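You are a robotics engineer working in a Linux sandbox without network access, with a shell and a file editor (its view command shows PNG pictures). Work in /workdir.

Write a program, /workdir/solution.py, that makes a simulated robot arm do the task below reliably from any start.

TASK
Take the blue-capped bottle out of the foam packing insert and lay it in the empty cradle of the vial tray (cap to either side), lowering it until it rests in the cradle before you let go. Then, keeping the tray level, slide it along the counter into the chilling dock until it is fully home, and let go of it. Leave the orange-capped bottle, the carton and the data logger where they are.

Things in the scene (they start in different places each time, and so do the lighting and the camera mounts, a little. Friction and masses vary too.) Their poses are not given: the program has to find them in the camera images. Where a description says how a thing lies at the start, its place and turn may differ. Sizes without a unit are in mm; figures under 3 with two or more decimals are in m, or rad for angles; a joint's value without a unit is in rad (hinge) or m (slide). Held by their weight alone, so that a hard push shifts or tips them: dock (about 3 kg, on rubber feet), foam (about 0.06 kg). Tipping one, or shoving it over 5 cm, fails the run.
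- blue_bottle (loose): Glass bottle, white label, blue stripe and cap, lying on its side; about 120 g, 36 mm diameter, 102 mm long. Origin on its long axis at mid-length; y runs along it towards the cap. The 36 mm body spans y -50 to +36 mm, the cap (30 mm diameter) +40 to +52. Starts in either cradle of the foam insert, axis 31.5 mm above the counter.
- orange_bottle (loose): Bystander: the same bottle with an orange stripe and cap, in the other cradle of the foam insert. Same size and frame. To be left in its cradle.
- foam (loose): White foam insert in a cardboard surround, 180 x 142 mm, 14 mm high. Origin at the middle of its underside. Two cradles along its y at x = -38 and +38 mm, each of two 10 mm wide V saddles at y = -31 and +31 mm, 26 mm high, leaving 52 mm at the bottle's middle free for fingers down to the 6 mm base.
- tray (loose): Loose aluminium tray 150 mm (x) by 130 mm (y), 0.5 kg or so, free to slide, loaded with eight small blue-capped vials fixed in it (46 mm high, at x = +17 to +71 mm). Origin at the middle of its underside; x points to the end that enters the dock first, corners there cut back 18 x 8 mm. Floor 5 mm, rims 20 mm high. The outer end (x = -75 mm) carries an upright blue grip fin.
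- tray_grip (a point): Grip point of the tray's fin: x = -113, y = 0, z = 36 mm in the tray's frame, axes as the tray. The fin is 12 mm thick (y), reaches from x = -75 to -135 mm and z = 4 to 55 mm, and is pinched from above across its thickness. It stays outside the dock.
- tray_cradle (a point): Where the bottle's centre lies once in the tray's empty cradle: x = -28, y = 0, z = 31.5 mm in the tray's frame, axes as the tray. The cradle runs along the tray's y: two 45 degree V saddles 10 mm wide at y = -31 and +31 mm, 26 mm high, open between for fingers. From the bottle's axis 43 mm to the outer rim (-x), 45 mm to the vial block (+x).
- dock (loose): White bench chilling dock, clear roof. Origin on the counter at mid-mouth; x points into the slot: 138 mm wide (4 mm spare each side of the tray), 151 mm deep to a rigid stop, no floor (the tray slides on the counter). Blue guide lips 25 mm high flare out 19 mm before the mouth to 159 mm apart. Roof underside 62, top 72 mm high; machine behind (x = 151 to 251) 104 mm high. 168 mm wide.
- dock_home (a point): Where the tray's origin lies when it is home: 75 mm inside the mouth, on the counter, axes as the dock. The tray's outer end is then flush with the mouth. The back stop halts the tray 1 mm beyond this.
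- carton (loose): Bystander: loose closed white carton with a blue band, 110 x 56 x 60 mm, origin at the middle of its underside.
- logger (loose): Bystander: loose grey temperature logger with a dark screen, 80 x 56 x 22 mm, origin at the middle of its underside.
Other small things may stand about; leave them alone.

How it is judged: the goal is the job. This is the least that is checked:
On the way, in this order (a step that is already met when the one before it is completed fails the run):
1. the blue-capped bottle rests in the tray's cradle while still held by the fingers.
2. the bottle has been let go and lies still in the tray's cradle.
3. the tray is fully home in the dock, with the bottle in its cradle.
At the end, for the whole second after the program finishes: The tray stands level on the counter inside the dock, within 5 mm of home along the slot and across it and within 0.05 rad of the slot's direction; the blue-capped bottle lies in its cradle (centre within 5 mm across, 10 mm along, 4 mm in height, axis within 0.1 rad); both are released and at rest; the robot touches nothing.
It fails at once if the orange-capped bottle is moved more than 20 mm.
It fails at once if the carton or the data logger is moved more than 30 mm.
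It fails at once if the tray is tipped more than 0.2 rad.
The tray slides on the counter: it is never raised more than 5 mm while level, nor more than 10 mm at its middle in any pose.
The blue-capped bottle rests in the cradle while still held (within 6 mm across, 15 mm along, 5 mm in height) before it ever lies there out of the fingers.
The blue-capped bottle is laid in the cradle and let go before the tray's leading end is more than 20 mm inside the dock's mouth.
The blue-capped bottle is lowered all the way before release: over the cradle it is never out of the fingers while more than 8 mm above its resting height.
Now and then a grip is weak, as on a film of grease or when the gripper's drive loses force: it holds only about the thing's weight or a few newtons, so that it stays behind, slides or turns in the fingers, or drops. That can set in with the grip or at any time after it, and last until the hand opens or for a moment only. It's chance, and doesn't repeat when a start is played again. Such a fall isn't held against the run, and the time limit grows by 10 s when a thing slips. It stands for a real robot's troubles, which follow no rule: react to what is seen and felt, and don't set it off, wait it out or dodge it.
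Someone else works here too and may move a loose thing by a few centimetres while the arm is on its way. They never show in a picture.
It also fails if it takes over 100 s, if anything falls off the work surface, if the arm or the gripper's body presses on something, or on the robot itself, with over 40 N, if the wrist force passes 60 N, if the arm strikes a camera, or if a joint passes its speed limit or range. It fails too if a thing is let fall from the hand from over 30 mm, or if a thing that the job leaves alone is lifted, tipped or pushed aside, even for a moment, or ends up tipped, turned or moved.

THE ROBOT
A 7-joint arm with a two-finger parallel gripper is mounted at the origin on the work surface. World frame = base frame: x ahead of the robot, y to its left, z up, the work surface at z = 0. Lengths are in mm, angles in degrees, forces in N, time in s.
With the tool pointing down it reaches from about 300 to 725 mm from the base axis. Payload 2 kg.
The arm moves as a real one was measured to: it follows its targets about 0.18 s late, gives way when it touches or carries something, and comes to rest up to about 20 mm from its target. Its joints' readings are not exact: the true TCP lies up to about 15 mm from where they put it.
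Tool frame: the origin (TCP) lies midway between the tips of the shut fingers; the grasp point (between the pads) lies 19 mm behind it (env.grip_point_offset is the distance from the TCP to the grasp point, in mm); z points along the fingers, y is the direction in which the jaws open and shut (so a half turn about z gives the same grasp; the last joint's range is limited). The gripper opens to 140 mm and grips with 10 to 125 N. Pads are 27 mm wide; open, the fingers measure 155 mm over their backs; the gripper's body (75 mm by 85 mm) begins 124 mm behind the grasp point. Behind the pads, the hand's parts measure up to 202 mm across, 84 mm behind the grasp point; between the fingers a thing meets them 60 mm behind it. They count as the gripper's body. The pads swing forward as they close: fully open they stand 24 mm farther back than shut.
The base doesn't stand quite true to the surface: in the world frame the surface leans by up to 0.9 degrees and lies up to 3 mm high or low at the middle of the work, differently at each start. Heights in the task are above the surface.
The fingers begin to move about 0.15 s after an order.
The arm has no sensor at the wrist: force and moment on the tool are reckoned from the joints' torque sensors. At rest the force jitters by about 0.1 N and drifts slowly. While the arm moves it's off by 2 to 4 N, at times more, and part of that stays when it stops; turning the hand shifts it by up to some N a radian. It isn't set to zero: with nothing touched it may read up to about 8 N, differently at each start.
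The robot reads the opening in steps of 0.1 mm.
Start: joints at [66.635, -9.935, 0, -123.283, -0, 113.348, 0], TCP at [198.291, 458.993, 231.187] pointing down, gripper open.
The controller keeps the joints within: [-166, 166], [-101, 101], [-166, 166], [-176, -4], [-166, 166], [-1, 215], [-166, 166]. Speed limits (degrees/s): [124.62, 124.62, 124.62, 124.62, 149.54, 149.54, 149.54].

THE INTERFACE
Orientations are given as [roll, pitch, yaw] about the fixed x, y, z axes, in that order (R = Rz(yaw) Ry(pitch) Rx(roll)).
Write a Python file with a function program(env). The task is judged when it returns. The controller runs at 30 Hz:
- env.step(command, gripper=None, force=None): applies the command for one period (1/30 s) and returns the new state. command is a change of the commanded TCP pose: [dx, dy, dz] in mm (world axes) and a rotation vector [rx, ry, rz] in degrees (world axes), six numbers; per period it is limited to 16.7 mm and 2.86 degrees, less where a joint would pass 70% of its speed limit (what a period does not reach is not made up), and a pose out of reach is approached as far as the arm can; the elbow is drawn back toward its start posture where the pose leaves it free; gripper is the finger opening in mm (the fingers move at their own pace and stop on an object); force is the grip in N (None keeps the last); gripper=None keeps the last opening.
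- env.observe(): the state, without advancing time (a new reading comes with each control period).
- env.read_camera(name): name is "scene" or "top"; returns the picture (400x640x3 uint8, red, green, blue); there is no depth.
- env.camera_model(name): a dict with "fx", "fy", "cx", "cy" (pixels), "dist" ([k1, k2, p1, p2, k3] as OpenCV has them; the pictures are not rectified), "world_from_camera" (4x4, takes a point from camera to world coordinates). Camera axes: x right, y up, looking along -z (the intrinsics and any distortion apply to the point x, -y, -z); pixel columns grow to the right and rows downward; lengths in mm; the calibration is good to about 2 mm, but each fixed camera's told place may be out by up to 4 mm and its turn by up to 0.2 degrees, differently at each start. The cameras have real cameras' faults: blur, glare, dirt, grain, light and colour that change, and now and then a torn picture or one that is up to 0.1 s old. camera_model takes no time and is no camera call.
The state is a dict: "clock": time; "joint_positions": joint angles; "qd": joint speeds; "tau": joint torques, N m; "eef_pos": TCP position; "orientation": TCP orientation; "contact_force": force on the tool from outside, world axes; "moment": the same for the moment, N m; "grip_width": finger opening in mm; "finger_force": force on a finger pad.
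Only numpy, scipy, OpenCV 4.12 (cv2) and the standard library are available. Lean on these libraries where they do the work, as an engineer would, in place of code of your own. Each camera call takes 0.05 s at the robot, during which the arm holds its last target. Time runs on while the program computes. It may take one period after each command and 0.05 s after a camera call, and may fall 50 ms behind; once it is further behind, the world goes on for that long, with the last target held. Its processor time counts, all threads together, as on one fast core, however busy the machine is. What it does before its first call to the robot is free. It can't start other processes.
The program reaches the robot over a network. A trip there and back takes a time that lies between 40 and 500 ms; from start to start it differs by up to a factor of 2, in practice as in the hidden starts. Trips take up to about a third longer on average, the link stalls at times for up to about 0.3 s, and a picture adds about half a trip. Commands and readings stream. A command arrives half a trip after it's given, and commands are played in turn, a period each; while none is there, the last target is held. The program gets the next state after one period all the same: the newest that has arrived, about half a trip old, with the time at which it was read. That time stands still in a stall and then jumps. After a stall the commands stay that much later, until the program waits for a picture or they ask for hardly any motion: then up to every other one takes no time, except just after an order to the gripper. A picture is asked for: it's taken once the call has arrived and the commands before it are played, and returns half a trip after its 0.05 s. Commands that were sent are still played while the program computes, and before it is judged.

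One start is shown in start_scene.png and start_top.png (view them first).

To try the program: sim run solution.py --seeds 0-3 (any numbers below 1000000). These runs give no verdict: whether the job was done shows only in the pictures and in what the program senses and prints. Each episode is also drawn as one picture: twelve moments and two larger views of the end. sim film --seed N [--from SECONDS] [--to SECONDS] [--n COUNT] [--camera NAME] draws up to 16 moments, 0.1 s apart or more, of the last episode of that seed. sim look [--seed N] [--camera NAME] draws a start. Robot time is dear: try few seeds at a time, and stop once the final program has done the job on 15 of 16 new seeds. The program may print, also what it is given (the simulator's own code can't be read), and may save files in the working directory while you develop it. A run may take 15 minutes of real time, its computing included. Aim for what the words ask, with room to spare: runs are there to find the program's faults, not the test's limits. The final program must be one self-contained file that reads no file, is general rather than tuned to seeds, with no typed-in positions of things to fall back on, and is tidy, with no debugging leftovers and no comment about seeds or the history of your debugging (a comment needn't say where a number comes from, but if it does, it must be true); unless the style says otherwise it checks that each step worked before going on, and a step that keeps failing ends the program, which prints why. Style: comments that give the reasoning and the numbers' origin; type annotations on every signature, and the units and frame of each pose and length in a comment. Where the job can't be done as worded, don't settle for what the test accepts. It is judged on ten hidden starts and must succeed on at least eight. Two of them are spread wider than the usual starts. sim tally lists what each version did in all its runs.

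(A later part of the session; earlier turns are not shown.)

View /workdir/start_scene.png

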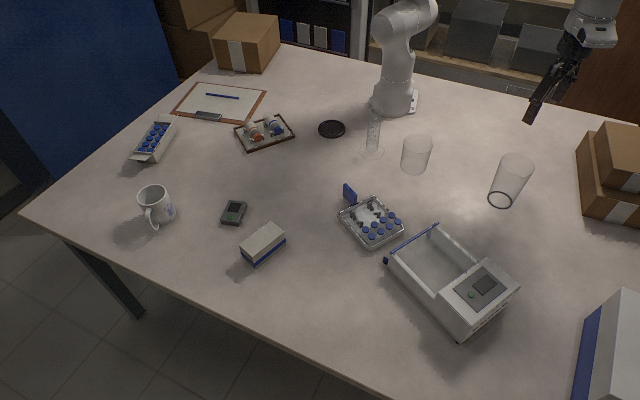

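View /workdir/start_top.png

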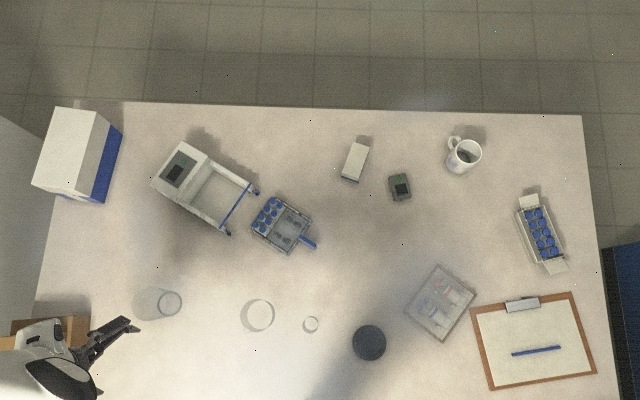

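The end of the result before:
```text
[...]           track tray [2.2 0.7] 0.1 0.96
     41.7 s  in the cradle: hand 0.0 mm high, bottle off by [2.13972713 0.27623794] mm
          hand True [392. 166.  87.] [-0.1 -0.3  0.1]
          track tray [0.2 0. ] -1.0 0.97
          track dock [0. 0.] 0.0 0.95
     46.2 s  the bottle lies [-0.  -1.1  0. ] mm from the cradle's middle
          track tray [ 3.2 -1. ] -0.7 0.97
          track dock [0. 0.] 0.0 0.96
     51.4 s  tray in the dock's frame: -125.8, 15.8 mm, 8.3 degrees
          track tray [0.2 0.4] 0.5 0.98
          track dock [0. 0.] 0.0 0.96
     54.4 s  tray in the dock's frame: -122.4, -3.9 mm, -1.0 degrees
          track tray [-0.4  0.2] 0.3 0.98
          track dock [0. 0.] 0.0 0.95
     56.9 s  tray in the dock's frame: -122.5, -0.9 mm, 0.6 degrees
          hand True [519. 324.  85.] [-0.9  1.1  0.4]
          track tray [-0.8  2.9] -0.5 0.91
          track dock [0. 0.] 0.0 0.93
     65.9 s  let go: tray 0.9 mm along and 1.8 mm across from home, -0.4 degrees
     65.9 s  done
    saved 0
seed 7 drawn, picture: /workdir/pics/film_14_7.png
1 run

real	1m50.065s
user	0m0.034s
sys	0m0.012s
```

View /workdir/pics/film_14_7.png

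```bash
cd /workdir; cat > lg.py <<'E'
import pickle,sys,numpy as np
from scipy.spatial.transform import Rotation as R
np.set_printoptions(suppress=True,linewidth=220,formatter={'float':lambda x:f'{x:6.1f}'})
log=pickle.load(open(f'd/run{sys.argv[1]}.pkl','rb'))[0];a,b,n=float(sys.argv[2]),float(sys.argv[3]),int(sys.argv[4])
for s,g,y,t,gr,f in log[::n]:
    if a<=s['clock']<=b:
        e=(R.from_euler('xz',[180,y],degrees=True)*R.from_euler('xyz',s['orientation'],degrees=True).inv()).as_rotvec(degrees=True)
        print(f"{s['clock']:5.1f}",s['eef_pos'],'e',g-s['eef_pos'],e,'t',t,'F',s['contact_force'],f"{s['grip_width']:.1f} {s['finger_force']:.0f}")
E
python3 lg.py 0 3 68 9; sim tally
```

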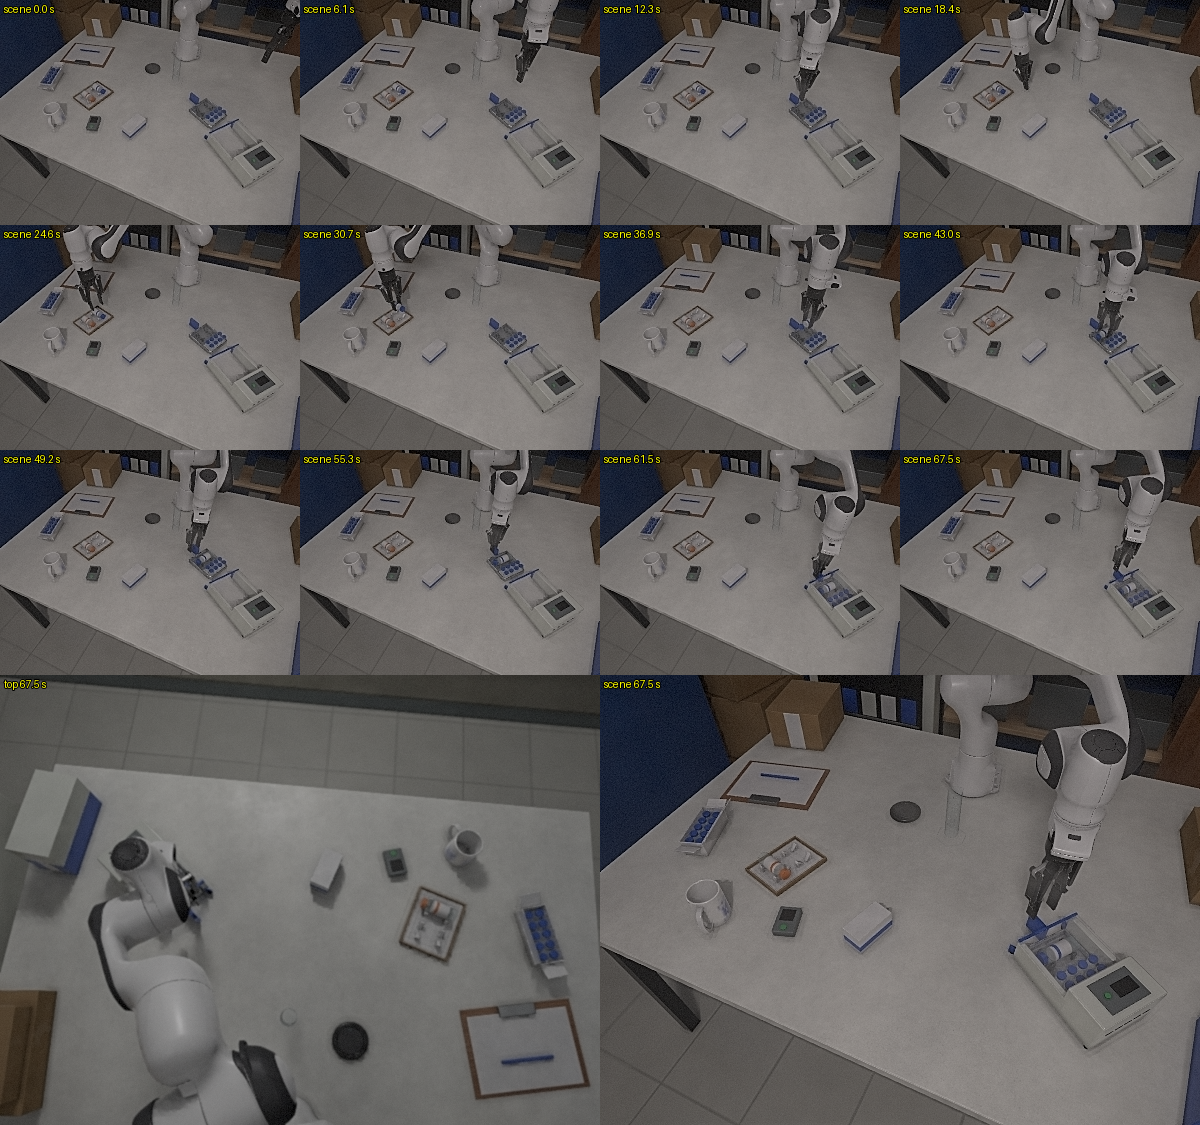

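```text
  4.8 [ 198.0  458.3  229.2] e [  34.5  -17.1   -2.3] [   0.2   -0.1   -0.6] t [   0.0    0.0    0.0    0.1   -0.0    0.0] F [   0.4   -0.7   -0.3] 0.0 0
  5.0 [ 202.8  455.7  228.7] e [ 104.2  -64.5   -7.3] [   0.2   -0.2   -1.5] t [   0.0    0.0    0.0    0.2   -0.1    0.0] F [  -1.2   -1.8    1.1] 0.0 0
  5.4 [ 267.8  418.5  224.5] e [ 111.5  -99.4   -9.3] [   0.2   -0.6   -1.4] t [   0.0    0.0    0.0    0.3   -0.3    0.0] F [   0.6   -0.2    0.0] 0.0 0
  5.7 [ 351.5  350.7  217.3] e [  71.3  -94.4   -6.9] [  -0.0   -0.6   -0.8] t [   0.0    0.0    0.0    0.4   -0.7    0.0] F [   2.3   -0.4    0.5] 0.0 0
  6.0 [ 410.5  278.7  209.8] e [  21.1  -38.0   -6.6] [  -0.1   -0.5    0.5] t [   3.5   -6.0   -0.0    0.3   -1.0    0.0] F [   1.5   -2.1    1.2] 0.0 0
  6.3 [ 431.1  244.2  206.4] e [   0.5   -3.5  -64.9] [  -0.2   -0.3    1.2] t [   8.5  -16.1   -0.0    0.2   -1.2    0.5] F [  -0.6   -1.8    1.8] 0.0 0
  6.6 [ 437.9  231.6  179.3] e [  -6.3    9.1  -88.6] [  -0.7    0.6    0.8] t [   7.0  -15.5   -0.0    0.0   -1.2    1.1] F [   1.7   -2.3    5.2] 0.0 0
  6.9 [ 437.7  221.8  113.1] e [  -6.1   18.9  -23.1] [   0.2    1.0   -0.0] t [   6.3  -14.3   -0.0   -0.1   -1.1    1.2] F [   1.7   -1.7   -0.3] 0.0 0
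  7.2 [ 434.7  222.3   85.6] e [  -3.1   18.4    4.4] [   1.2    0.7   -0.8] t [   6.3  -14.3   -0.0   -0.1   -1.1    1.2] F [   0.2   -1.4    1.8] 0.0 0
  8.2 [ 435.9  221.6   85.9] e [  -1.1   14.9    4.1] [   1.3    0.9   -0.7] t [   7.4  -13.4    0.7    0.2   -1.0    1.1] F [   0.6   -1.0    1.7] 0.0 0
  8.6 [ 436.1  221.3   86.0] e [  -0.2   13.6  -17.1] [   1.2    0.8   -0.7] t [   8.6   -7.7    1.5    0.8   -0.5    0.7] F [   0.5   -1.2    2.2] 0.0 0
  8.9 [ 441.5  219.0   85.5] e [  -5.5   15.9  -59.7] [   0.1    0.7   -0.3] t [   7.0    0.8    1.5    1.2   -0.1    0.5] F [   1.0   -2.0    0.1] 0.0 0
  9.2 [ 441.7  228.3   49.3] e [  -5.7    6.6  -28.1] [  -0.4    0.3   -0.1] t [   3.6    6.9    1.5    1.1    0.2    0.4] F [   0.2   -1.2    0.4] 0.0 0
  9.5 [ 436.5  234.0   19.8] e [  -0.5    0.9   -5.2] [  -0.1   -0.4   -0.3] t [   1.6    8.9    1.5    0.9    0.2    0.3] F [  -0.4   -1.7    0.8] 0.0 0
  9.7 [ 434.5  237.7   19.4] e [   1.4   -2.8  -11.4] [  -0.2   -0.5   -0.7] t [   1.9    8.3    1.5    0.9   -0.1    0.0] F [  -1.0   -1.7    1.7] 0.0 0
 10.1 [ 435.5  239.7   14.8] e [   0.5   -4.8  -13.4] [  -0.3   -0.3   -0.8] t [   2.6    6.0    1.5    0.8   -0.3   -0.4] F [   0.6   -1.3    1.9] 0.0 0
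 10.4 [ 437.1  239.6   10.4] e [  -1.1   -4.7  -15.7] [  -0.3   -0.2   -0.5] t [   2.4    3.5    1.5    0.6   -0.4   -0.8] F [  -1.8   -2.0    5.3] -0.0 3
 10.7 [ 438.1  239.8   10.3] e [  -2.2   -4.9   29.0] [  -0.5    0.0   -0.1] t [   1.7    1.0    0.0    0.4   -0.5   -1.0] F [  -2.0   -1.6   10.3] -0.0 5
 10.9 [ 440.2  239.9   12.8] e [  -4.3   -5.0   72.3] [  -0.7    0.3    0.5] t [   0.3   -1.7    0.0    0.1   -0.4   -0.9] F [   1.0   -0.5   -0.9] -0.0 0
 11.3 [ 440.6  239.8   52.1] e [  -3.5   -7.0   43.3] [  -1.0    0.4   -0.2] t [  -1.5   -3.6    0.0   -0.4   -0.2   -0.7] F [   1.0   -2.6   -0.3] -0.0 0
 11.4 [ 440.3  239.7   69.4] e [   7.1  -26.3   26.0] [  -1.1    0.6   -8.2] t [  -1.5   -3.6    0.0   -0.6   -0.1   -0.7] F [   2.1   -3.4   -0.2] -0.0 0
 11.9 [ 438.1  234.6   92.7] e [  25.8  -58.1    2.6] [  -0.8    0.7  -22.3] t [  -1.5   -3.6    0.0   -1.0    0.2   -0.7] F [   1.3   -1.9   -0.6] -0.0 0
 12.2 [ 444.5  220.6   92.5] e [  36.9  -95.4    2.7] [  -0.5    0.7  -35.8] t [  -1.5   -3.6    0.0   -1.3    0.6   -0.7] F [   0.2   -2.6    0.2] -0.0 0
 12.5 [ 458.5  186.4   92.3] e [  35.9 -122.7    2.7] [  -0.1    0.6  -45.6] t [  -1.5   -3.6    0.0   -1.5    0.9   -0.7] F [  -0.1   -1.7    0.2] -0.0 0
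 12.8 [ 475.7  138.2   93.1] e [  24.1 -140.8    1.7] [   0.3    0.3  -51.6] t [  -1.5   -3.6    0.0   -1.4    1.2   -0.7] F [   0.8   -1.5    1.0] -0.0 0
 13.1 [ 491.4   74.4   92.7] e [   4.9 -142.4    2.0] [   0.5   -0.1  -51.8] t [  -1.5   -3.6    0.0   -1.2    1.2   -0.7] F [   0.8   -3.2    0.6] -0.0 0
 13.4 [ 498.5   11.8   92.3] e [ -12.6 -138.0    2.2] [   0.6   -0.4  -50.6] t [  -1.5   -3.6    0.0   -0.8    1.1   -0.7] F [  -1.0   -2.7   -0.9] -0.0 0
 13.7 [ 497.1  -54.5   92.0] e [ -24.5 -117.5    2.4] [   0.6   -0.5  -43.9] t [  -1.5   -3.6    0.0   -0.5    0.9   -0.7] F [  -0.7   -4.3    0.2] -0.0 0
 14.0 [ 486.6 -118.2   91.9] e [ -25.0  -83.0    2.4] [   0.6   -0.5  -32.1] t [  -1.5   -3.6    0.0   -0.2    0.6   -0.7] F [  -0.4   -3.5   -0.8] -0.0 0
 14.3 [ 472.4 -166.4   92.0] e [ -14.7  -43.8    2.3] [   0.6   -0.5  -17.7] t [  -1.5   -3.6    0.0    0.1    0.4   -0.7] F [  -3.8   -3.7    1.8] -0.0 0
 14.6 [ 459.9 -198.3   92.0] e [  -2.3  -11.8   -4.9] [   0.6   -0.4   -5.7] t [  -7.1  -18.8    0.8    0.5    0.1   -5.0] F [  -3.3   -5.5   -1.1] -0.0 0
 14.9 [ 452.7 -214.3   92.0] e [   4.9    4.1  -48.9] [   0.6   -0.4   -0.3] t [  -6.3  -19.6    0.8    0.8   -0.1   -5.0] F [  -2.9   -5.7    0.6] -0.0 0
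 15.2 [ 445.5 -227.3   90.2] e [  12.1   17.1  -71.8] [   0.4   -0.5    4.0] t [  -2.2  -14.3    0.8    1.1   -0.3   -3.9] F [  -3.5   -4.5    0.1] -0.0 0
 15.5 [ 446.3 -229.0   56.9] e [  11.3   18.9  -41.3] [  -0.0   -0.7    5.3] t [   3.9   -5.2    0.8    1.2   -0.7   -1.6] F [  -3.8   -3.9    1.1] -0.0 0
 15.8 [ 447.6 -224.1   18.8] e [  10.0   13.9   -9.9] [  -0.4   -1.3    4.6] t [   9.7    3.9    0.8    1.1   -1.2    1.1] F [  -4.6   -3.3   -0.8] -0.0 0
 16.1 [ 454.3 -215.5   15.8] e [   3.3    5.3  -13.4] [  -0.5   -0.9    2.4] t [  13.7    9.3    0.8    0.9   -1.8    3.1] F [  -4.8   -5.3    1.0] -0.0 0
 16.4 [ 462.4 -206.6   13.2] e [  -4.8   -3.6  -17.5] [  -0.4   -0.2   -0.2] t [  13.5   10.0    0.8    0.6   -2.1    3.8] F [  -3.4   -5.3    0.8] -0.0 0
 16.7 [ 466.9 -200.5    5.6] e [  -9.2   -9.7  -16.4] [  -0.3    0.4   -2.4] t [   9.7    6.4    0.8    0.4   -2.1    3.1] F [  -3.4   -4.5   -0.3] -0.0 0
 17.0 [ 468.3 -199.0    0.5] e [ -10.6  -11.2  -17.9] [  -0.1    0.8   -3.3] t [   4.3    0.6    0.8    0.3   -1.8    1.5] F [  -4.9   -4.9    4.1] 0.0 2
 17.2 [ 468.2 -199.1    0.4] e [ -10.5  -11.1   18.1] [  -0.2    0.9   -3.2] t [  -1.4   -5.4    0.0    0.2   -1.3   -0.2] F [  -5.0   -2.0   10.4] 0.0 6
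 17.6 [ 468.1 -199.3    0.5] e [ -10.5  -10.8   20.0] [  -0.3    1.2   -2.7] t [  -3.3   -7.4    0.0    0.2   -1.1   -0.8] F [  -1.6   -0.2    4.2] 0.0 2
 17.9 [ 463.9 -212.4    5.2] e [  -6.3    2.2   15.3] [  -0.3    1.5   -0.5] t [  -3.3   -7.4    0.0    0.2   -1.1   -0.8] F [  -4.1   -3.0   -1.0] -0.0 0
 18.2 [ 462.5 -217.1   15.3] e [  -4.8    6.9    5.2] [  -0.2    1.7    0.5] t [  -3.3   -7.4    0.0    0.2   -1.1   -0.8] F [  -4.3   -3.7    0.7] -0.0 0
 19.1 [ 461.1 -216.9   14.6] e [  -3.5    6.8   13.2] [  -0.2    1.6    0.6] t [  -3.7   -6.6    0.0    0.2   -1.0   -0.7] F [  -4.1   -4.9    0.4] -0.0 0
 19.4 [ 460.7 -216.7   14.9] e [  -3.1    6.5   68.2] [  -0.2    1.5    0.5] t [  -5.6   -3.0    0.0    0.1   -0.1   -0.4] F [  -4.5   -4.7   -0.3] -0.0 0
 19.7 [ 457.4 -211.8   45.8] e [  16.6  -23.3   44.3] [  -0.4    0.5    0.2] t [  -6.1   -1.5    0.0   -0.1    0.4   -0.3] F [  -4.4   -2.8    0.5] -0.0 0
 20.0 [ 460.1 -211.8   88.7] e [  58.3 -109.8    0.5] [  -0.1    0.7    0.0] t [  -6.1   -1.5    0.0   -0.3    0.7   -0.3] F [  -4.8   -2.8    0.9] 20.3 0
 20.3 [ 486.5 -263.1   96.5] e [  46.6  -97.3   -7.7] [   0.6    0.8    0.9] t [  -6.1   -1.5    0.0   -0.2    1.1   -0.3] F [  -3.3   -1.9   -0.9] 56.0 0
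 20.6 [ 518.7 -352.2   89.9] e [  14.5   -8.2   -1.1] [   1.4   -0.3    1.1] t [  -6.1   -1.5    0.0   -0.2    1.1   -0.3] F [  -3.4   -5.0    0.3] 56.0 0
 20.9 [ 525.4 -363.3   83.1] e [   7.8    3.0    5.7] [   1.2   -0.9    1.0] t [  -6.1   -1.5    0.0   -0.2    1.1   -0.3] F [  -3.7   -3.4    1.0] 56.0 0
 21.1 [ 527.0 -362.3   84.6] e [   6.2    2.0    4.2] [   1.2   -0.9    0.9] t [  -6.1   -1.5    0.0   -0.2    1.1   -0.3] F [  -5.1   -4.4    0.9] 56.0 0
 21.5 [ 527.7 -361.2   84.6] e [   5.5    0.8    4.2] [   1.1   -0.9    0.8] t [  -6.1   -1.5    0.0   -0.2    1.1   -0.3] F [  -4.8   -3.9    1.3] 56.0 0
 22.3 [ 528.3 -360.2   84.4] e [   4.4   -0.3    4.4] [   0.9   -0.8    0.4] t [  -6.0   -1.9    1.3    0.1    0.9   -0.1] F [  -3.8   -3.6    0.2] 56.0 0
 22.6 [ 528.1 -360.7   84.5] e [   4.6    0.2    4.3] [   0.9   -0.7    0.4] t [  -3.6   -2.1    3.7    0.6    0.5    0.1] F [  -3.8   -3.3    0.4] 56.0 0
 22.9 [ 528.2 -362.9   86.6] e [   4.5    2.4    2.2] [   0.8   -0.6    0.7] t [  -1.1   -1.5    5.7    1.0    0.1    0.4] F [  -2.8   -3.0    0.5] 56.0 0
 23.2 [ 529.5 -363.9   89.3] e [   3.2    3.3   -0.5] [   0.7   -0.4    0.4] t [   0.8   -0.1    6.1    1.4   -0.2    0.7] F [  -3.3   -3.0    0.1] 56.0 0
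 23.5 [ 530.6 -363.8   90.9] e [   2.0    3.3   -2.1] [   0.5   -0.3    0.1] t [   2.2    1.7    5.4    1.7   -0.4    0.8] F [  -4.5   -3.7   -1.6] 56.0 0
 23.8 [ 531.9 -362.1   91.1] e [   0.7    1.5   -2.4] [   0.2   -0.1   -0.2] t [   3.1    3.2    4.2    1.9   -0.5    0.8] F [  -2.6   -3.7   -1.8] 56.0 0
 24.1 [ 533.1 -360.3   91.0] e [  -0.4   -0.2  -13.4] [  -0.0    0.1   -0.2] t [   3.2    3.6    4.2    2.0   -0.5    0.7] F [  -4.1   -4.1   -2.8] 56.0 0
 24.4 [ 532.8 -358.8   88.1] e [  -0.1   -1.7  -32.6] [  -0.3   -0.1   -0.2] t [   2.9    3.3    4.2    2.0   -0.5    0.6] F [  -3.4   -4.3   -2.6] 56.0 0
 24.7 [ 528.8 -356.2   72.3] e [   3.8   -4.3  -40.4] [  -1.0   -1.0   -0.2] t [   3.6    2.0    4.2    1.7   -0.6    0.5] F [  -4.0   -5.0    2.1] 56.0 0
 25.0 [ 530.1 -357.6   47.8] e [   2.5   -3.0  -31.7] [  -1.0   -1.0   -0.1] t [   5.2    0.2    4.2    1.2   -1.2    0.4] F [  -2.8   -5.6    1.8] 56.0 0
 25.3 [ 531.7 -359.1   26.1] e [   0.9   -1.4  -12.0] [  -0.7   -0.7   -0.1] t [   6.2   -1.1    4.2    0.7   -1.6    0.3] F [  -3.2   -3.7    1.6] 56.0 0
 25.6 [ 533.5 -360.5   17.6] e [  -0.9    0.0   -3.5] [  -0.3   -0.1   -0.1] t [   6.3   -1.5    3.4    0.4   -1.9    0.2] F [  -4.1   -4.2    3.8] 56.0 0
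 25.9 [ 535.5 -361.9   17.0] e [  -2.9    1.3   -2.9] [  -0.0    0.3   -0.1] t [   5.3   -1.2    1.6    0.3   -1.8    0.2] F [  -3.6   -4.2    1.5] 56.0 0
 26.2 [ 535.3 -361.6   15.1] e [  -2.7    1.1   -1.0] [   0.1    0.4   -0.1] t [   3.7   -0.4    0.5    0.4   -1.6    0.1] F [  -4.9   -3.5    1.1] 56.0 0
 26.5 [ 534.0 -360.6   13.5] e [  -1.4    0.1    0.6] [   0.0    0.4   -0.1] t [   2.5   -0.0    0.4    0.4   -1.4    0.1] F [  -4.0   -3.6    0.9] 56.0 0
 26.8 [ 533.3 -360.1   12.8] e [  -0.6   -0.4    1.3] [  -0.0    0.3   -0.1] t [   2.0   -0.1    0.9    0.4   -1.2    0.0] F [  -2.7   -3.8   -0.1] 56.0 0
 27.1 [ 533.2 -360.1   12.7] e [  -0.6   -0.5    1.4] [  -0.1    0.3   -0.1] t [   1.8   -0.3    1.4    0.4   -1.1   -0.0] F [  -2.8   -3.9    0.1] 56.0 0
 27.4 [ 533.2 -360.1   12.7] e [  -0.6   -0.5    1.4] [  -0.1    0.3   -0.1] t [   1.8   -0.3    1.4    0.4   -1.1   -0.0] F [  -2.6   -3.9   -0.2] 51.9 0
 27.7 [ 533.4 -360.0   13.1] e [  -0.7   -0.5    1.2] [  -0.0    0.3   -0.1] t [   1.8   -0.3    1.4    0.4   -1.1   -0.0] F [  -3.1   -4.1    0.6] 34.0 39
 28.0 [ 533.4 -360.0   13.1] e [  -0.7   -0.5   17.7] [  -0.1    0.3   -0.1] t [   1.4   -0.6    1.4    0.3   -1.0   -0.1] F [  -2.8   -4.3    0.9] 34.0 39
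 28.3 [ 533.6 -360.1   13.5] e [  -0.9   -0.4   47.1] [  -0.0    0.3   -0.1] t [   1.0   -0.8    1.4    0.3   -0.8   -0.1] F [  -2.7   -4.1   -1.8] 34.0 39
 28.6 [ 536.5 -361.7   30.6] e [  -3.8    1.2   54.8] [   0.3    0.9   -0.1] t [  -0.3   -0.6    1.4    0.4   -0.5   -0.2] F [  -2.6   -2.7   -3.6] 34.0 39
 28.9 [ 536.8 -361.3   64.2] e [  -4.2    0.7   25.9] [   0.2    0.9   -0.2] t [  -1.7   -0.1    1.4    0.5   -0.2   -0.3] F [  -3.9   -3.4   -1.0] 34.0 39
 29.1 [ 535.4 -360.0   81.5] e [  -2.8   -0.6    8.5] [  -0.0    0.7   -0.2] t [  -1.7   -0.1    1.4    0.5   -0.2   -0.3] F [  -1.7   -3.4   -2.6] 34.0 39
 29.9 [ 534.2 -359.3   83.0] e [  -1.5   -1.1    7.0] [  -0.1    0.5   -0.1] t [  -1.7   -0.1    1.4    0.5   -0.2   -0.3] F [  -2.4   -3.6   -2.1] 34.0 39
 30.2 [ 534.2 -359.3   83.0] e [   2.2    7.8    7.1] [  -0.1    0.5    3.4] t [  -1.7   -0.1    1.4    0.4    0.1   -0.3] F [  -2.4   -3.5   -2.0] 34.0 39
 30.5 [ 535.9 -355.4   82.8] e [   8.9   26.2    7.5] [  -0.3    0.4   11.6] t [  -1.7   -0.1    1.4    0.3    0.4   -0.3] F [  -3.8   -4.1    0.0] 34.0 39
 30.8 [ 544.5 -340.1   82.6] e [  11.4   44.9    8.0] [  -0.4    0.2   19.2] t [  -1.7   -0.1    1.4    0.1    0.6   -0.3] F [  -4.9   -5.5   -1.8] 34.0 39
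 31.1 [ 557.7 -313.7   82.4] e [   9.3   62.3    8.5] [  -0.4    0.0   25.3] t [  -1.7   -0.1    1.4   -0.1    0.6   -0.3] F [  -2.3   -5.5   -2.1] 34.0 39
 31.4 [ 568.5 -274.3   82.9] e [   7.2   74.4    8.4] [  -0.4   -0.4   31.0] t [  -1.7   -0.1    1.4   -0.3    0.6   -0.3] F [  -3.3   -5.2   -1.4] 34.0 39
 31.7 [ 577.0 -220.0   84.5] e [   3.2   76.8    7.3] [  -0.4   -1.0   33.2] t [  -1.7   -0.1    1.4   -0.6    0.2   -0.3] F [  -3.1   -5.9   -1.0] 34.0 39
 32.0 [ 581.2 -166.8   85.8] e [  -2.3   83.0    6.6] [  -0.3   -1.3   36.9] t [  -1.7   -0.1    1.4   -0.7   -0.5   -0.3] F [  -1.2   -5.6   -0.6] 34.0 39
 32.3 [ 582.8 -104.0   86.2] e [ -11.4   79.7    6.6] [  -0.4   -0.8   37.0] t [  -1.7   -0.1    1.4   -0.9   -1.1   -0.3] F [  -0.1   -3.9   -2.6] 34.0 39
 32.6 [ 577.9  -48.6   86.8] e [ -20.0   81.0    6.5] [  -0.4   -0.4   39.2] t [  -1.7   -0.1    1.4   -1.1   -1.4   -0.3] F [   2.4   -4.1   -1.1] 34.0 39
 32.9 [ 565.0   14.7   87.6] e [ -25.3   69.8    6.2] [  -0.3    0.0   36.2] t [  -1.7   -0.1    1.4   -1.3   -1.5   -0.3] F [  -0.1   -3.2   -1.1] 34.0 39
 33.2 [ 548.1   67.0   88.1] e [ -29.6   63.1    6.1] [   0.1    0.2   34.7] t [  -1.7   -0.1    1.4   -1.4   -1.4   -0.3] F [   1.4   -1.0    1.2] 34.0 39
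 33.5 [ 528.7  111.4   88.6] e [ -32.2   56.7    6.1] [   0.7    0.2   32.5] t [  -1.7   -0.1    1.4   -1.2   -1.3   -0.3] F [  -0.3   -1.9   -1.4] 34.0 39
 33.8 [ 506.0  152.5   88.9] e [ -30.1   45.4    6.1] [   1.4    0.3   26.8] t [  -1.7   -0.1    1.4   -0.6   -1.2   -0.3] F [  -1.3   -2.3   -0.8] 34.0 39
 34.1 [ 485.0  184.4   89.2] e [ -25.9   34.8    6.1] [   1.4    0.1   21.6] t [  -1.7   -0.1    1.4    0.1   -1.1   -0.3] F [  -1.5   -0.4    0.2] 34.0 39
 34.4 [ 464.5  211.7   89.5] e [ -16.3   20.2    5.9] [   0.9   -0.2   14.4] t [  -1.7   -0.1    1.4    0.8   -1.1   -0.3] F [  -0.2    0.8   -1.6] 34.0 39
 34.7 [ 450.7  227.3   89.7] e [  -5.8    8.4    5.8] [   0.3   -0.4    6.9] t [  -1.7   -0.1    1.4    1.1   -1.3   -0.3] F [  -2.1    0.3   -1.2] 34.0 39
 35.0 [ 443.3  234.4   89.9] e [   1.5    1.3    5.6] [  -0.1   -0.3    1.6] t [  -1.7   -0.1    1.4    1.1   -1.3   -0.3] F [  -1.6   -1.5   -2.8] 34.0 39
 35.9 [ 442.7  234.2   90.1] e [   4.1    1.5    5.4] [  -0.1   -0.1    0.9] t [  -1.7    0.0    2.0    1.1   -1.3   -0.2] F [  -2.4   -3.3   -1.4] 34.0 39
 36.2 [ 442.9  234.0   90.1] e [   5.9    1.7    5.4] [  -0.1   -0.1    0.9] t [   0.1    0.9    5.0    1.0   -1.3    0.3] F [  -2.4   -2.8   -1.9] 34.0 39
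 36.5 [ 443.8  233.0   90.4] e [   5.0    2.6    5.1] [  -0.2   -0.0    0.6] t [   3.0    2.0    7.9    1.0   -1.4    0.8] F [  -3.2   -2.1   -1.2] 34.0 39
 36.8 [ 446.5  234.6   92.9] e [   2.3    1.0    2.5] [  -0.3    0.3    0.2] t [   5.3    3.2   10.2    0.8   -1.3    1.0] F [  -3.3   -0.8   -1.1] 34.0 39
 37.1 [ 450.4  237.2   96.5] e [  -1.6   -1.6   -7.3] [  -0.6    0.7   -0.1] t [   5.6    3.2   10.5    0.6   -1.1    1.0] F [  -2.9   -1.3   -1.7] 34.0 39
 37.4 [ 452.0  238.6   98.2] e [  -3.2   -3.0  -29.5] [  -0.7    0.9   -0.2] t [   4.2    1.9   10.5    0.3   -0.7    1.0] F [  -2.0   -1.7   -1.5] 34.0 39
 37.7 [ 448.9  237.9   91.4] e [  -0.1   -2.2  -46.4] [  -0.5    0.1   -0.2] t [   3.0    0.4   10.5   -0.1   -0.3    0.9] F [  -0.6   -1.9   -1.8] 34.0 39
 38.0 [ 446.3  237.8   70.1] e [   2.5   -2.1  -40.4] [  -0.4   -0.8   -0.1] t [   3.6   -0.6   10.5   -0.3   -0.5    0.8] F [  -2.1    0.3   -1.5] 34.0 39
 38.3 [ 446.0  236.4   44.4] e [   2.9   -0.7  -16.0] [  -0.2   -1.2   -0.4] t [   5.2   -1.4   10.5   -0.4   -1.1    0.7] F [  -2.7    0.8   -0.3] 34.0 39
 38.6 [ 447.4  235.6   36.6] e [   1.4    0.0   -8.2] [  -0.0   -0.9   -0.7] t [   6.4   -1.6    8.3   -0.4   -1.6    0.4] F [  -3.3   -0.9   -1.3] 34.0 39
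 38.9 [ 450.0  235.8   36.4] e [  -1.2   -0.1   -8.0] [   0.0   -0.3   -0.7] t [   6.4   -1.6    3.9   -0.4   -2.0    0.0] F [  -1.8   -0.0    0.2] 34.0 39
 39.2 [ 450.0  235.2   33.3] e [  -1.2    0.4   -4.9] [   0.1    0.2   -0.3] t [   5.6   -1.6    0.2   -0.4   -2.0   -0.3] F [  -1.7   -0.5   -0.2] 34.0 39
 39.5 [ 449.1  234.9   29.3] e [  -0.3    0.7   -0.9] [   0.1    0.4    0.0] t [   5.2   -1.3   -1.5   -0.3   -1.8   -0.3] F [  -2.2   -0.4   -0.7] 34.0 39
 39.8 [ 448.6  234.6   26.6] e [   0.2    1.0   -2.4] [   0.1    0.3    0.2] t [   5.1   -1.2   -1.6   -0.3   -1.8   -0.3] F [  -2.4   -0.6    0.5] 34.0 39
 40.1 [ 448.6  234.4   24.6] e [   0.2    1.2   -4.6] [   0.2    0.3    0.2] t [   5.1   -1.2   -1.6   -0.3   -1.8   -0.3] F [  -3.3   -0.1    1.2] 34.0 39
 40.4 [ 449.0  234.6   19.8] e [  -0.2    1.0   -4.0] [   0.2    0.3    0.2] t [   5.1   -1.2   -1.6   -0.3   -1.8   -0.3] F [  -1.4    0.1    0.7] 34.0 39
 40.7 [ 449.4  234.9   19.3] e [  -0.6    0.7   -7.7] [   0.2    0.4    0.1] t [   5.1   -1.2   -1.6   -0.3   -1.8   -0.3] F [  -2.6   -0.6    2.7] 34.0 39
 41.0 [ 449.7  235.1   18.8] e [  -0.9    0.6    0.1] [   0.1    0.5    0.1] t [   5.1   -1.2   -9.0   -0.3   -1.8   -0.3] F [  -3.3   -1.1    4.8] 34.0 40
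 41.3 [ 450.0  235.1   18.5] e [  -1.2    0.5    0.5] [   0.1    0.7    0.1] t [   5.1   -1.2   -9.0   -0.3   -1.8   -0.3] F [  -4.1   -2.3    6.5] 34.0 40
 42.0 [ 450.0  235.1   18.4] e [   0.0    0.0    0.0] [   0.2    0.7   -0.0] t [   0.0    0.0    0.0   -0.2   -0.7   -0.0] F [  -4.3   -2.4    6.9] 34.0 40
 42.3 [ 449.9  235.0   18.1] e [   0.2    0.1    4.3] [   0.2    0.6   -0.0] t [   0.0    0.0    0.0   -0.1   -0.6   -0.0] F [  -2.7   -1.7    0.5] 54.0 0
 42.6 [ 450.1  234.5   18.1] e [  -0.1    0.5   32.8] [   0.2    0.7    0.0] t [   0.1    0.1    0.0   -0.0   -0.2    0.0] F [  -2.9   -1.7    0.5] 54.0 0
 42.9 [ 452.7  234.4   26.3] e [  -2.7    0.7   57.8] [   0.3    0.5    0.2] t [  -0.4    0.5    0.0    0.1    0.1    0.1] F [  -3.1   -2.1   -2.6] 54.0 0
 43.2 [ 455.4  234.8   59.0] e [  -5.6   -0.0   36.4] [   0.5    0.4    0.0] t [  -2.3    0.8    0.0    0.3    0.4    0.2] F [  -2.5    0.3    0.3] 54.0 0
 43.4 [ 455.1  235.1   78.9] e [ -10.0   -9.7   16.4] [   0.4    0.4  -10.6] t [  -2.3    0.8    0.0    0.5    0.5    0.2] F [  -4.6    0.2    0.5] 54.0 0
 43.8 [ 453.4  233.8   90.3] e [ -17.8  -26.0    4.8] [   0.0    0.1  -30.5] t [  -2.3    0.8    0.0    0.5    0.6    0.2] F [  -2.8    1.1   -2.4] 50.0 0
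 44.1 [ 451.9  228.0   88.8] e [ -28.2  -40.0    6.0] [  -0.2   -0.2  -45.8] t [  -2.3    0.8    0.0    0.4    0.6    0.2] F [  -2.6    1.0    1.0] 50.0 0
 44.4 [ 441.4  212.2   88.2] e [ -28.8  -41.0    6.4] [  -0.2   -0.7  -47.5] t [  -2.3    0.8    0.0    0.4    0.4    0.2] F [  -1.9    0.4    2.0] 50.0 0
 44.6 [ 430.7  195.3   89.1] e [ -24.7  -33.4    5.4] [  -0.1   -1.0  -40.7] t [  -2.3    0.8    0.0    0.3   -0.1    0.2] F [  -2.5    0.4    0.5] 50.0 0
 45.0 [ 414.6  172.1   90.1] e [  -9.1  -10.9    4.4] [   0.2   -1.3  -15.8] t [  -2.3    0.8    0.0    0.3   -0.2    0.2] F [   0.4   -2.0   -1.2] 50.0 0
 45.3 [ 406.2  162.1   90.9] e [  -0.7   -0.9    3.5] [   0.3   -1.1   -3.8] t [  -2.3    0.8    0.0    0.3   -0.2    0.2] F [   1.3   -2.4   -0.1] 50.0 0
 45.6 [ 403.6  160.6   91.4] e [   1.9    0.6    3.1] [   0.2   -0.7   -1.1] t [  -2.3    0.8    0.0    0.3   -0.2    0.2] F [   1.7   -0.5    0.2] 50.0 0
 46.6 [ 403.7  160.7   91.3] e [   0.3    2.2    3.1] [   0.2   -0.7   -1.9] t [  -1.9    1.2    1.1    0.4   -0.5    0.1] F [   1.9   -0.6   -0.4] 50.0 0
 46.9 [ 403.7  160.9   91.4] e [   0.3    2.0    3.1] [   0.2   -0.7   -1.2] t [  -1.8    2.4    2.8    0.5   -0.9   -0.9] F [   1.4   -0.9   -1.3] 50.0 0
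 47.2 [ 403.8  161.9   92.9] e [   0.2    1.0    0.4] [   0.1   -0.3   -0.1] t [  -1.6    3.2    3.9    0.6   -1.2   -1.2] F [   1.0   -0.8   -0.3] 50.0 0
 47.5 [ 404.0  162.5   94.6] e [  -0.0    0.4  -15.9] [   0.0    0.1    0.5] t [  -1.6    3.6    3.9    0.6   -1.2   -1.1] F [   1.1   -1.2   -0.3] 50.0 0
 47.9 [ 403.4  162.2   89.8] e [   0.6    0.7  -34.6] [  -0.2    0.6    0.7] t [  -1.6    3.8    3.9    0.6   -1.1   -0.8] F [   1.5   -0.8   -0.1] 50.0 0
 48.1 [ 401.3  161.4   74.4] e [   2.7    1.5  -41.6] [  -0.3    0.8    0.7] t [  -0.9    4.3    3.9    0.5   -0.7   -0.4] F [  -0.4   -1.1    0.1] 50.0 0
 48.4 [ 400.8  162.0   50.1] e [   3.2    0.9  -28.5] [  -0.3    0.6    0.6] t [   0.4    4.8    3.9    0.3   -0.4   -0.2] F [   2.2   -0.9    0.2] 50.0 0
 48.7 [ 400.5  162.8   30.3] e [   3.5    0.1   -8.8] [  -0.1    0.1    0.5] t [   2.1    5.1    3.9    0.2   -0.2    0.1] F [   0.3   -1.7    1.8] 50.0 0
 49.0 [ 399.7  163.0   25.0] e [   4.3   -0.1   -3.5] [  -0.0   -0.2    0.5] t [   4.4    5.2    2.5    0.2   -0.3    0.4] F [   1.1   -2.0    1.2] 50.0 0
 49.4 [ 402.1  164.2   25.9] e [   1.9   -1.3   -4.4] [  -0.1   -0.0    0.5] t [   6.1    4.8    0.3    0.2   -0.3    0.7] F [   1.2   -1.9    0.7] 50.0 0
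 49.6 [ 403.1  164.7   24.1] e [   0.9   -1.8   -2.6] [  -0.1   -0.1    0.4] t [   6.9    4.0   -1.7    0.1   -0.4    0.9] F [   1.0   -1.3    0.3] 50.0 0
 50.0 [ 403.9  165.0   21.5] e [   0.1   -2.1    0.0] [  -0.1   -0.1    0.1] t [   7.2    2.9   -2.5    0.1   -0.5    1.1] F [   1.8   -2.9    0.6] 50.0 0
 50.2 [ 404.2  165.2   20.0] e [  -0.2   -2.3    1.4] [  -0.1   -0.1   -0.1] t [   7.1    1.8   -2.1    0.1   -0.5    1.1] F [   1.5   -3.7    0.8] 50.0 0
 50.5 [ 404.4  165.3   19.9] e [  -0.4   -2.4    1.6] [  -0.1   -0.1   -0.2] t [   7.1    1.3   -1.9    0.1   -0.6    1.1] F [   1.4   -3.3    1.4] 50.0 0
 50.8 [ 404.5  165.2   19.9] e [  -0.5   -2.3    1.6] [  -0.1   -0.1   -0.2] t [   7.1    1.3   -1.9    0.1   -0.6    1.1] F [   1.3   -3.4    1.4] 29.8 0
 51.7 [ 405.8  165.8   20.3] e [  -1.7   -2.6    1.0] [  -0.2    0.1   -1.2] t [   7.1    1.3   -1.9    0.0   -0.5    1.1] F [   0.6   -2.8    3.0] 10.8 39
 52.0 [ 405.8  165.8   20.3] e [  -0.3   -0.3   -0.7] [  -0.1    0.1   -7.1] t [   6.9    1.2   -2.3   -0.0   -0.5    1.1] F [   0.6   -2.7    2.8] 10.8 39
 52.2 [ 405.9  165.8   20.3] e [  -0.2    0.1   -1.0] [  -0.2    0.1   -5.8] t [   6.8    1.1   -2.5   -0.1   -0.4   -0.5] F [   0.2   -1.5    2.1] 10.8 39
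 52.6 [ 407.3  166.7   20.2] e [  -1.5   -0.7   -0.9] [  -0.2    0.2   -1.3] t [   6.4    1.0   -2.7   -0.2   -0.4   -2.4] F [  -0.9   -1.9    2.4] 10.8 39
 52.9 [ 407.8  167.3   20.2] e [  -2.0   -1.3   -0.9] [  -0.2    0.2    1.2] t [   5.4    0.4   -3.2   -0.3   -0.3   -2.4] F [   0.1   -0.9   -0.5] 10.8 39
 53.1 [ 407.8  167.5   20.2] e [  -2.0   -1.5   -0.9] [  -0.2    0.2    2.0] t [   4.3   -0.4   -3.6   -0.4   -0.2   -1.5] F [  -0.3   -0.9   -0.1] 10.8 39
 53.5 [ 407.7  167.5   20.2] e [  -2.0   -1.5   -0.9] [  -0.2    0.2    1.9] t [   3.3   -1.2   -4.1   -0.5   -0.1   -0.5] F [  -0.5   -1.0    0.6] 10.8 39
 53.8 [ 407.8  167.2   20.1] e [  -2.0   -1.2   -0.8] [  -0.1    0.2    1.7] t [   2.3   -1.9   -4.5   -0.6   -0.0    0.4] F [  -1.7   -1.4    1.5] 10.8 39
 54.6 [ 408.1  166.5   20.1] e [  -1.6    0.9   -0.7] [   0.0    0.2    0.8] t [   1.3   -2.2   -4.9   -0.6    0.1    1.1] F [  -0.2   -2.7    1.9] 10.8 40
 54.8 [ 408.1  166.5   20.1] e [  -1.4    1.4   -0.7] [   0.0    0.2    0.8] t [   1.0   -2.0   -5.0   -0.6    0.2    1.6] F [  -0.3   -3.0    1.2] 10.8 40
 55.1 [ 408.1  166.5   20.1] e [  -1.4    1.4   -0.7] [   0.0    0.2    0.2] t [   0.6   -1.5   -5.3   -0.6    0.3    1.8] F [   0.1   -3.1    1.1] 10.8 40
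 55.4 [ 408.1  166.5   20.1] e [  -1.4    1.4   -0.7] [   0.0    0.2   -0.1] t [  -0.1   -0.9   -5.6   -0.6    0.5    1.8] F [   0.4   -2.5    1.6] 10.8 40
 55.7 [ 408.0  166.5   20.0] e [  -1.4    1.4   -0.7] [   0.0    0.2   -0.3] t [  -0.8   -0.2   -5.9   -0.6    0.6    1.7] F [   0.7   -2.3    1.9] 10.8 40
 56.1 [ 408.0  166.5   20.0] e [  -1.4    1.4   -0.7] [   0.0    0.2   -0.3] t [  -1.5    0.5   -6.3   -0.5    0.7    1.5] F [   0.8   -2.7    2.1] 10.8 40
 56.4 [ 408.0  166.5   20.0] e [  -1.4    1.4   -0.7] [   0.0    0.2   -0.3] t [  -2.2    1.2   -6.7   -0.5    0.8    1.4] F [   0.6   -3.0    2.7] 10.8 40
 57.1 [ 408.0  166.5   20.0] e [  -0.5    2.5   -0.7] [   0.0    0.2   -0.3] t [  -2.8    1.8   -6.9   -0.5    0.9    1.3] F [   0.7   -3.3    3.2] 10.8 40
 57.4 [ 408.0  166.6   20.0] e [   4.2    8.2   -0.6] [   0.0    0.2   -0.3] t [  -3.5    2.3   -7.3   -0.5    1.0    1.1] F [   0.6   -3.8    3.1] 10.8 40
 57.7 [ 408.8  169.2   20.1] e [  11.2   15.4   -0.5] [   0.0    0.3   -0.6] t [  -4.2    2.9   -7.7   -0.5    1.2    0.9] F [   0.3   -3.4    4.8] 10.8 40
 58.0 [ 412.6  175.3   20.2] e [  17.9   22.3   -0.4] [  -0.0    0.3   -1.1] t [  -4.3    3.0   -8.0   -0.5    1.3    0.5] F [  -1.7   -4.7    5.2] 10.8 40
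 58.3 [ 421.9  187.2   20.5] e [  21.0   25.7   -0.5] [  -0.0    0.3   -1.1] t [  -4.3    2.9   -8.5   -0.5    1.5   -0.1] F [  -1.4   -3.0    5.6] 10.8 40
 58.6 [ 434.7  201.8   20.9] e [  21.8   28.0   -0.6] [  -0.1    0.2   -0.4] t [  -4.3    3.0   -9.0   -0.5    1.6   -0.6] F [   0.3   -5.5    4.7] 10.8 39
 58.9 [ 448.2  217.7   21.3] e [  22.4   29.5   -0.8] [  -0.1    0.2    0.2] t [  -4.6    3.3   -9.6   -0.6    1.7   -0.7] F [  -2.8   -3.1    4.8] 10.8 39
 59.2 [ 462.2  235.3   21.9] e [  22.3   29.3   -1.1] [  -0.1    0.1    0.6] t [  -5.1    3.6  -10.3   -0.7    1.8   -0.4] F [  -0.6   -6.9    7.3] 10.8 39
 59.5 [ 475.3  252.4   22.4] e [  22.2   28.4   -1.3] [  -0.2   -0.0    0.6] t [  -5.4    3.9  -11.2   -0.7    1.8   -0.1] F [  -0.6   -4.0    7.0] 10.8 39
 59.8 [ 489.1  270.6   22.9] e [  20.1   24.6   -1.6] [  -0.2   -0.1    0.4] t [  -5.5    4.0  -12.2   -0.9    1.8    0.1] F [  -0.9   -5.4    8.6] 10.8 39
 60.1 [ 500.6  284.4   23.3] e [  17.9   22.5   -1.8] [  -0.3   -0.1    0.3] t [  -5.5    4.0  -13.3   -1.0    1.7    0.3] F [   0.2   -6.0    7.3] 10.8 39
 60.4 [ 513.3  299.5   23.6] e [  11.7   15.5   -2.0] [  -0.2   -0.1    0.2] t [  -5.6    4.1  -14.4   -1.1    1.7    0.5] F [  -1.0   -3.2    8.0] 10.8 39
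 60.7 [ 522.1  310.0   23.7] e [   5.9    8.6   -2.1] [  -0.1    0.0    0.1] t [  -5.7    4.2  -14.9   -1.1    1.7    0.5] F [  -1.7   -5.7    8.0] 10.8 39
 61.0 [ 526.9  315.7   23.8] e [   1.2    3.1   -2.1] [   0.0    0.0    0.1] t [  -6.1    4.5  -16.1   -1.1    1.7    0.5] F [  -0.4   -6.1    8.7] 10.8 39
 61.3 [ 529.2  318.6   23.8] e [   0.4    2.1   -2.2] [  -0.0    0.0    0.1] t [  -6.5    4.8  -17.3   -1.1    1.7    0.6] F [  -0.5   -7.0    8.8] 10.8 39
 61.6 [ 529.7  319.3   23.8] e [   2.2    4.2   -2.2] [  -0.0    0.1    0.1] t [  -6.9    5.2  -18.4   -1.1    1.7    0.6] F [  -0.2   -6.8    9.8] 10.8 40
 61.9 [ 530.7  320.7   23.8] e [   3.4    5.6   -2.1] [   0.0    0.1    0.1] t [  -7.3    5.5  -19.6   -1.1    1.8    0.6] F [   0.1   -7.3   10.3] 10.8 40
 62.2 [ 531.4  321.5   23.8] e [   5.0    7.6   -2.1] [   0.2   -0.1    0.0] t [  -7.6    5.7  -20.0   -1.1    1.8    0.7] F [  -0.5   -7.9   11.0] 10.8 40
 62.5 [ 531.4  321.5   23.7] e [   7.2   10.4   -2.1] [   0.4   -0.3   -0.0] t [  -7.9    6.0  -20.0   -1.0    1.7    0.7] F [  -1.8   -9.9   12.8] 10.8 41
 62.8 [ 531.3  321.4   23.8] e [  -0.7    0.5   -2.1] [   0.7   -0.6   -0.1] t [  -5.0   10.4  -20.0   -0.7    1.4    0.6] F [  -2.5  -11.2   11.7] 10.8 41
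 63.1 [ 531.3  321.4   23.7] e [  -0.0    0.0   -0.0] [   0.8   -0.7   -0.0] t [   0.0    0.0    0.0   -0.7    0.7    0.0] F [  -3.7  -11.9   15.0] 10.8 42
 63.4 [ 531.4  321.2   23.7] e [  -0.0    0.2   -0.0] [   0.9   -0.8   -0.0] t [   0.0    0.0    0.0   -0.7    0.7    0.0] F [  -3.0   -9.7   13.1] 10.8 41
 63.7 [ 531.9  320.2   24.1] e [  -0.6    1.2    2.2] [   0.9   -0.7    0.1] t [  -0.1    0.1    0.0   -0.6    0.6    0.0] F [   2.0   -2.3    0.5] 50.0 0
 64.0 [ 531.9  320.2   24.1] e [  -0.6    1.2   30.1] [   0.9   -0.7    0.1] t [  -0.4    0.8    0.0   -0.2    0.2    0.1] F [   1.8   -2.3    0.3] 50.0 0
 64.3 [ 533.4  321.1   27.6] e [  -2.1    0.3   59.9] [   0.7   -0.4    0.1] t [  -0.9    1.3    0.0    0.3   -0.2    0.1] F [   0.3   -1.4   -1.8] 50.0 0
 64.6 [ 538.7  323.8   63.8] e [  -7.2   -3.0   32.9] [  -0.1    1.0   -0.1] t [  -3.1    0.7    0.0    0.4    0.0    0.1] F [  -0.2   -1.5   -0.5] 50.0 0
 64.9 [ 537.2  322.7   91.5] e [  -5.3   -4.8    5.2] [  -0.3    1.4   -1.0] t [  -3.1    0.7    0.0    0.3    0.7    0.1] F [   1.5   -2.0   -0.4] 50.0 0
 65.2 [ 534.3  321.2   92.4] e [  -2.4   -3.4    4.3] [  -0.2    0.9   -0.7] t [  -3.1    0.7    0.0    0.3    0.7    0.1] F [   2.0   -2.7    0.1] 50.0 0
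 65.5 [ 533.1  319.0   91.8] e [  -1.1   -1.2    4.9] [  -0.1    0.5   -0.4] t [  -3.1    0.7    0.0    0.3    0.7    0.1] F [   0.6   -3.0    0.2] 50.0 0
version 1, cap.py: 1 runs, on seeds 0; peak wrist force 0 N, highest fall 0 mm, largest shift of a thing to be left alone 0 mm
version 2, cap.py: 11 runs, on seeds 1-11; peak wrist force 0 N, highest fall 0 mm, largest shift of a thing to be left alone 0 mm
version 3, ex1.py: 1 runs, on seeds 7; peak wrist force 20 N, highest fall 0 mm, largest shift of a thing to be left alone 0 mm
version 4, dev.py: 1 runs, on seeds 7; peak wrist force 18 N, highest fall 0 mm, largest shift of a thing to be left alone 2 mm
The program as it stands hasn't run.
```

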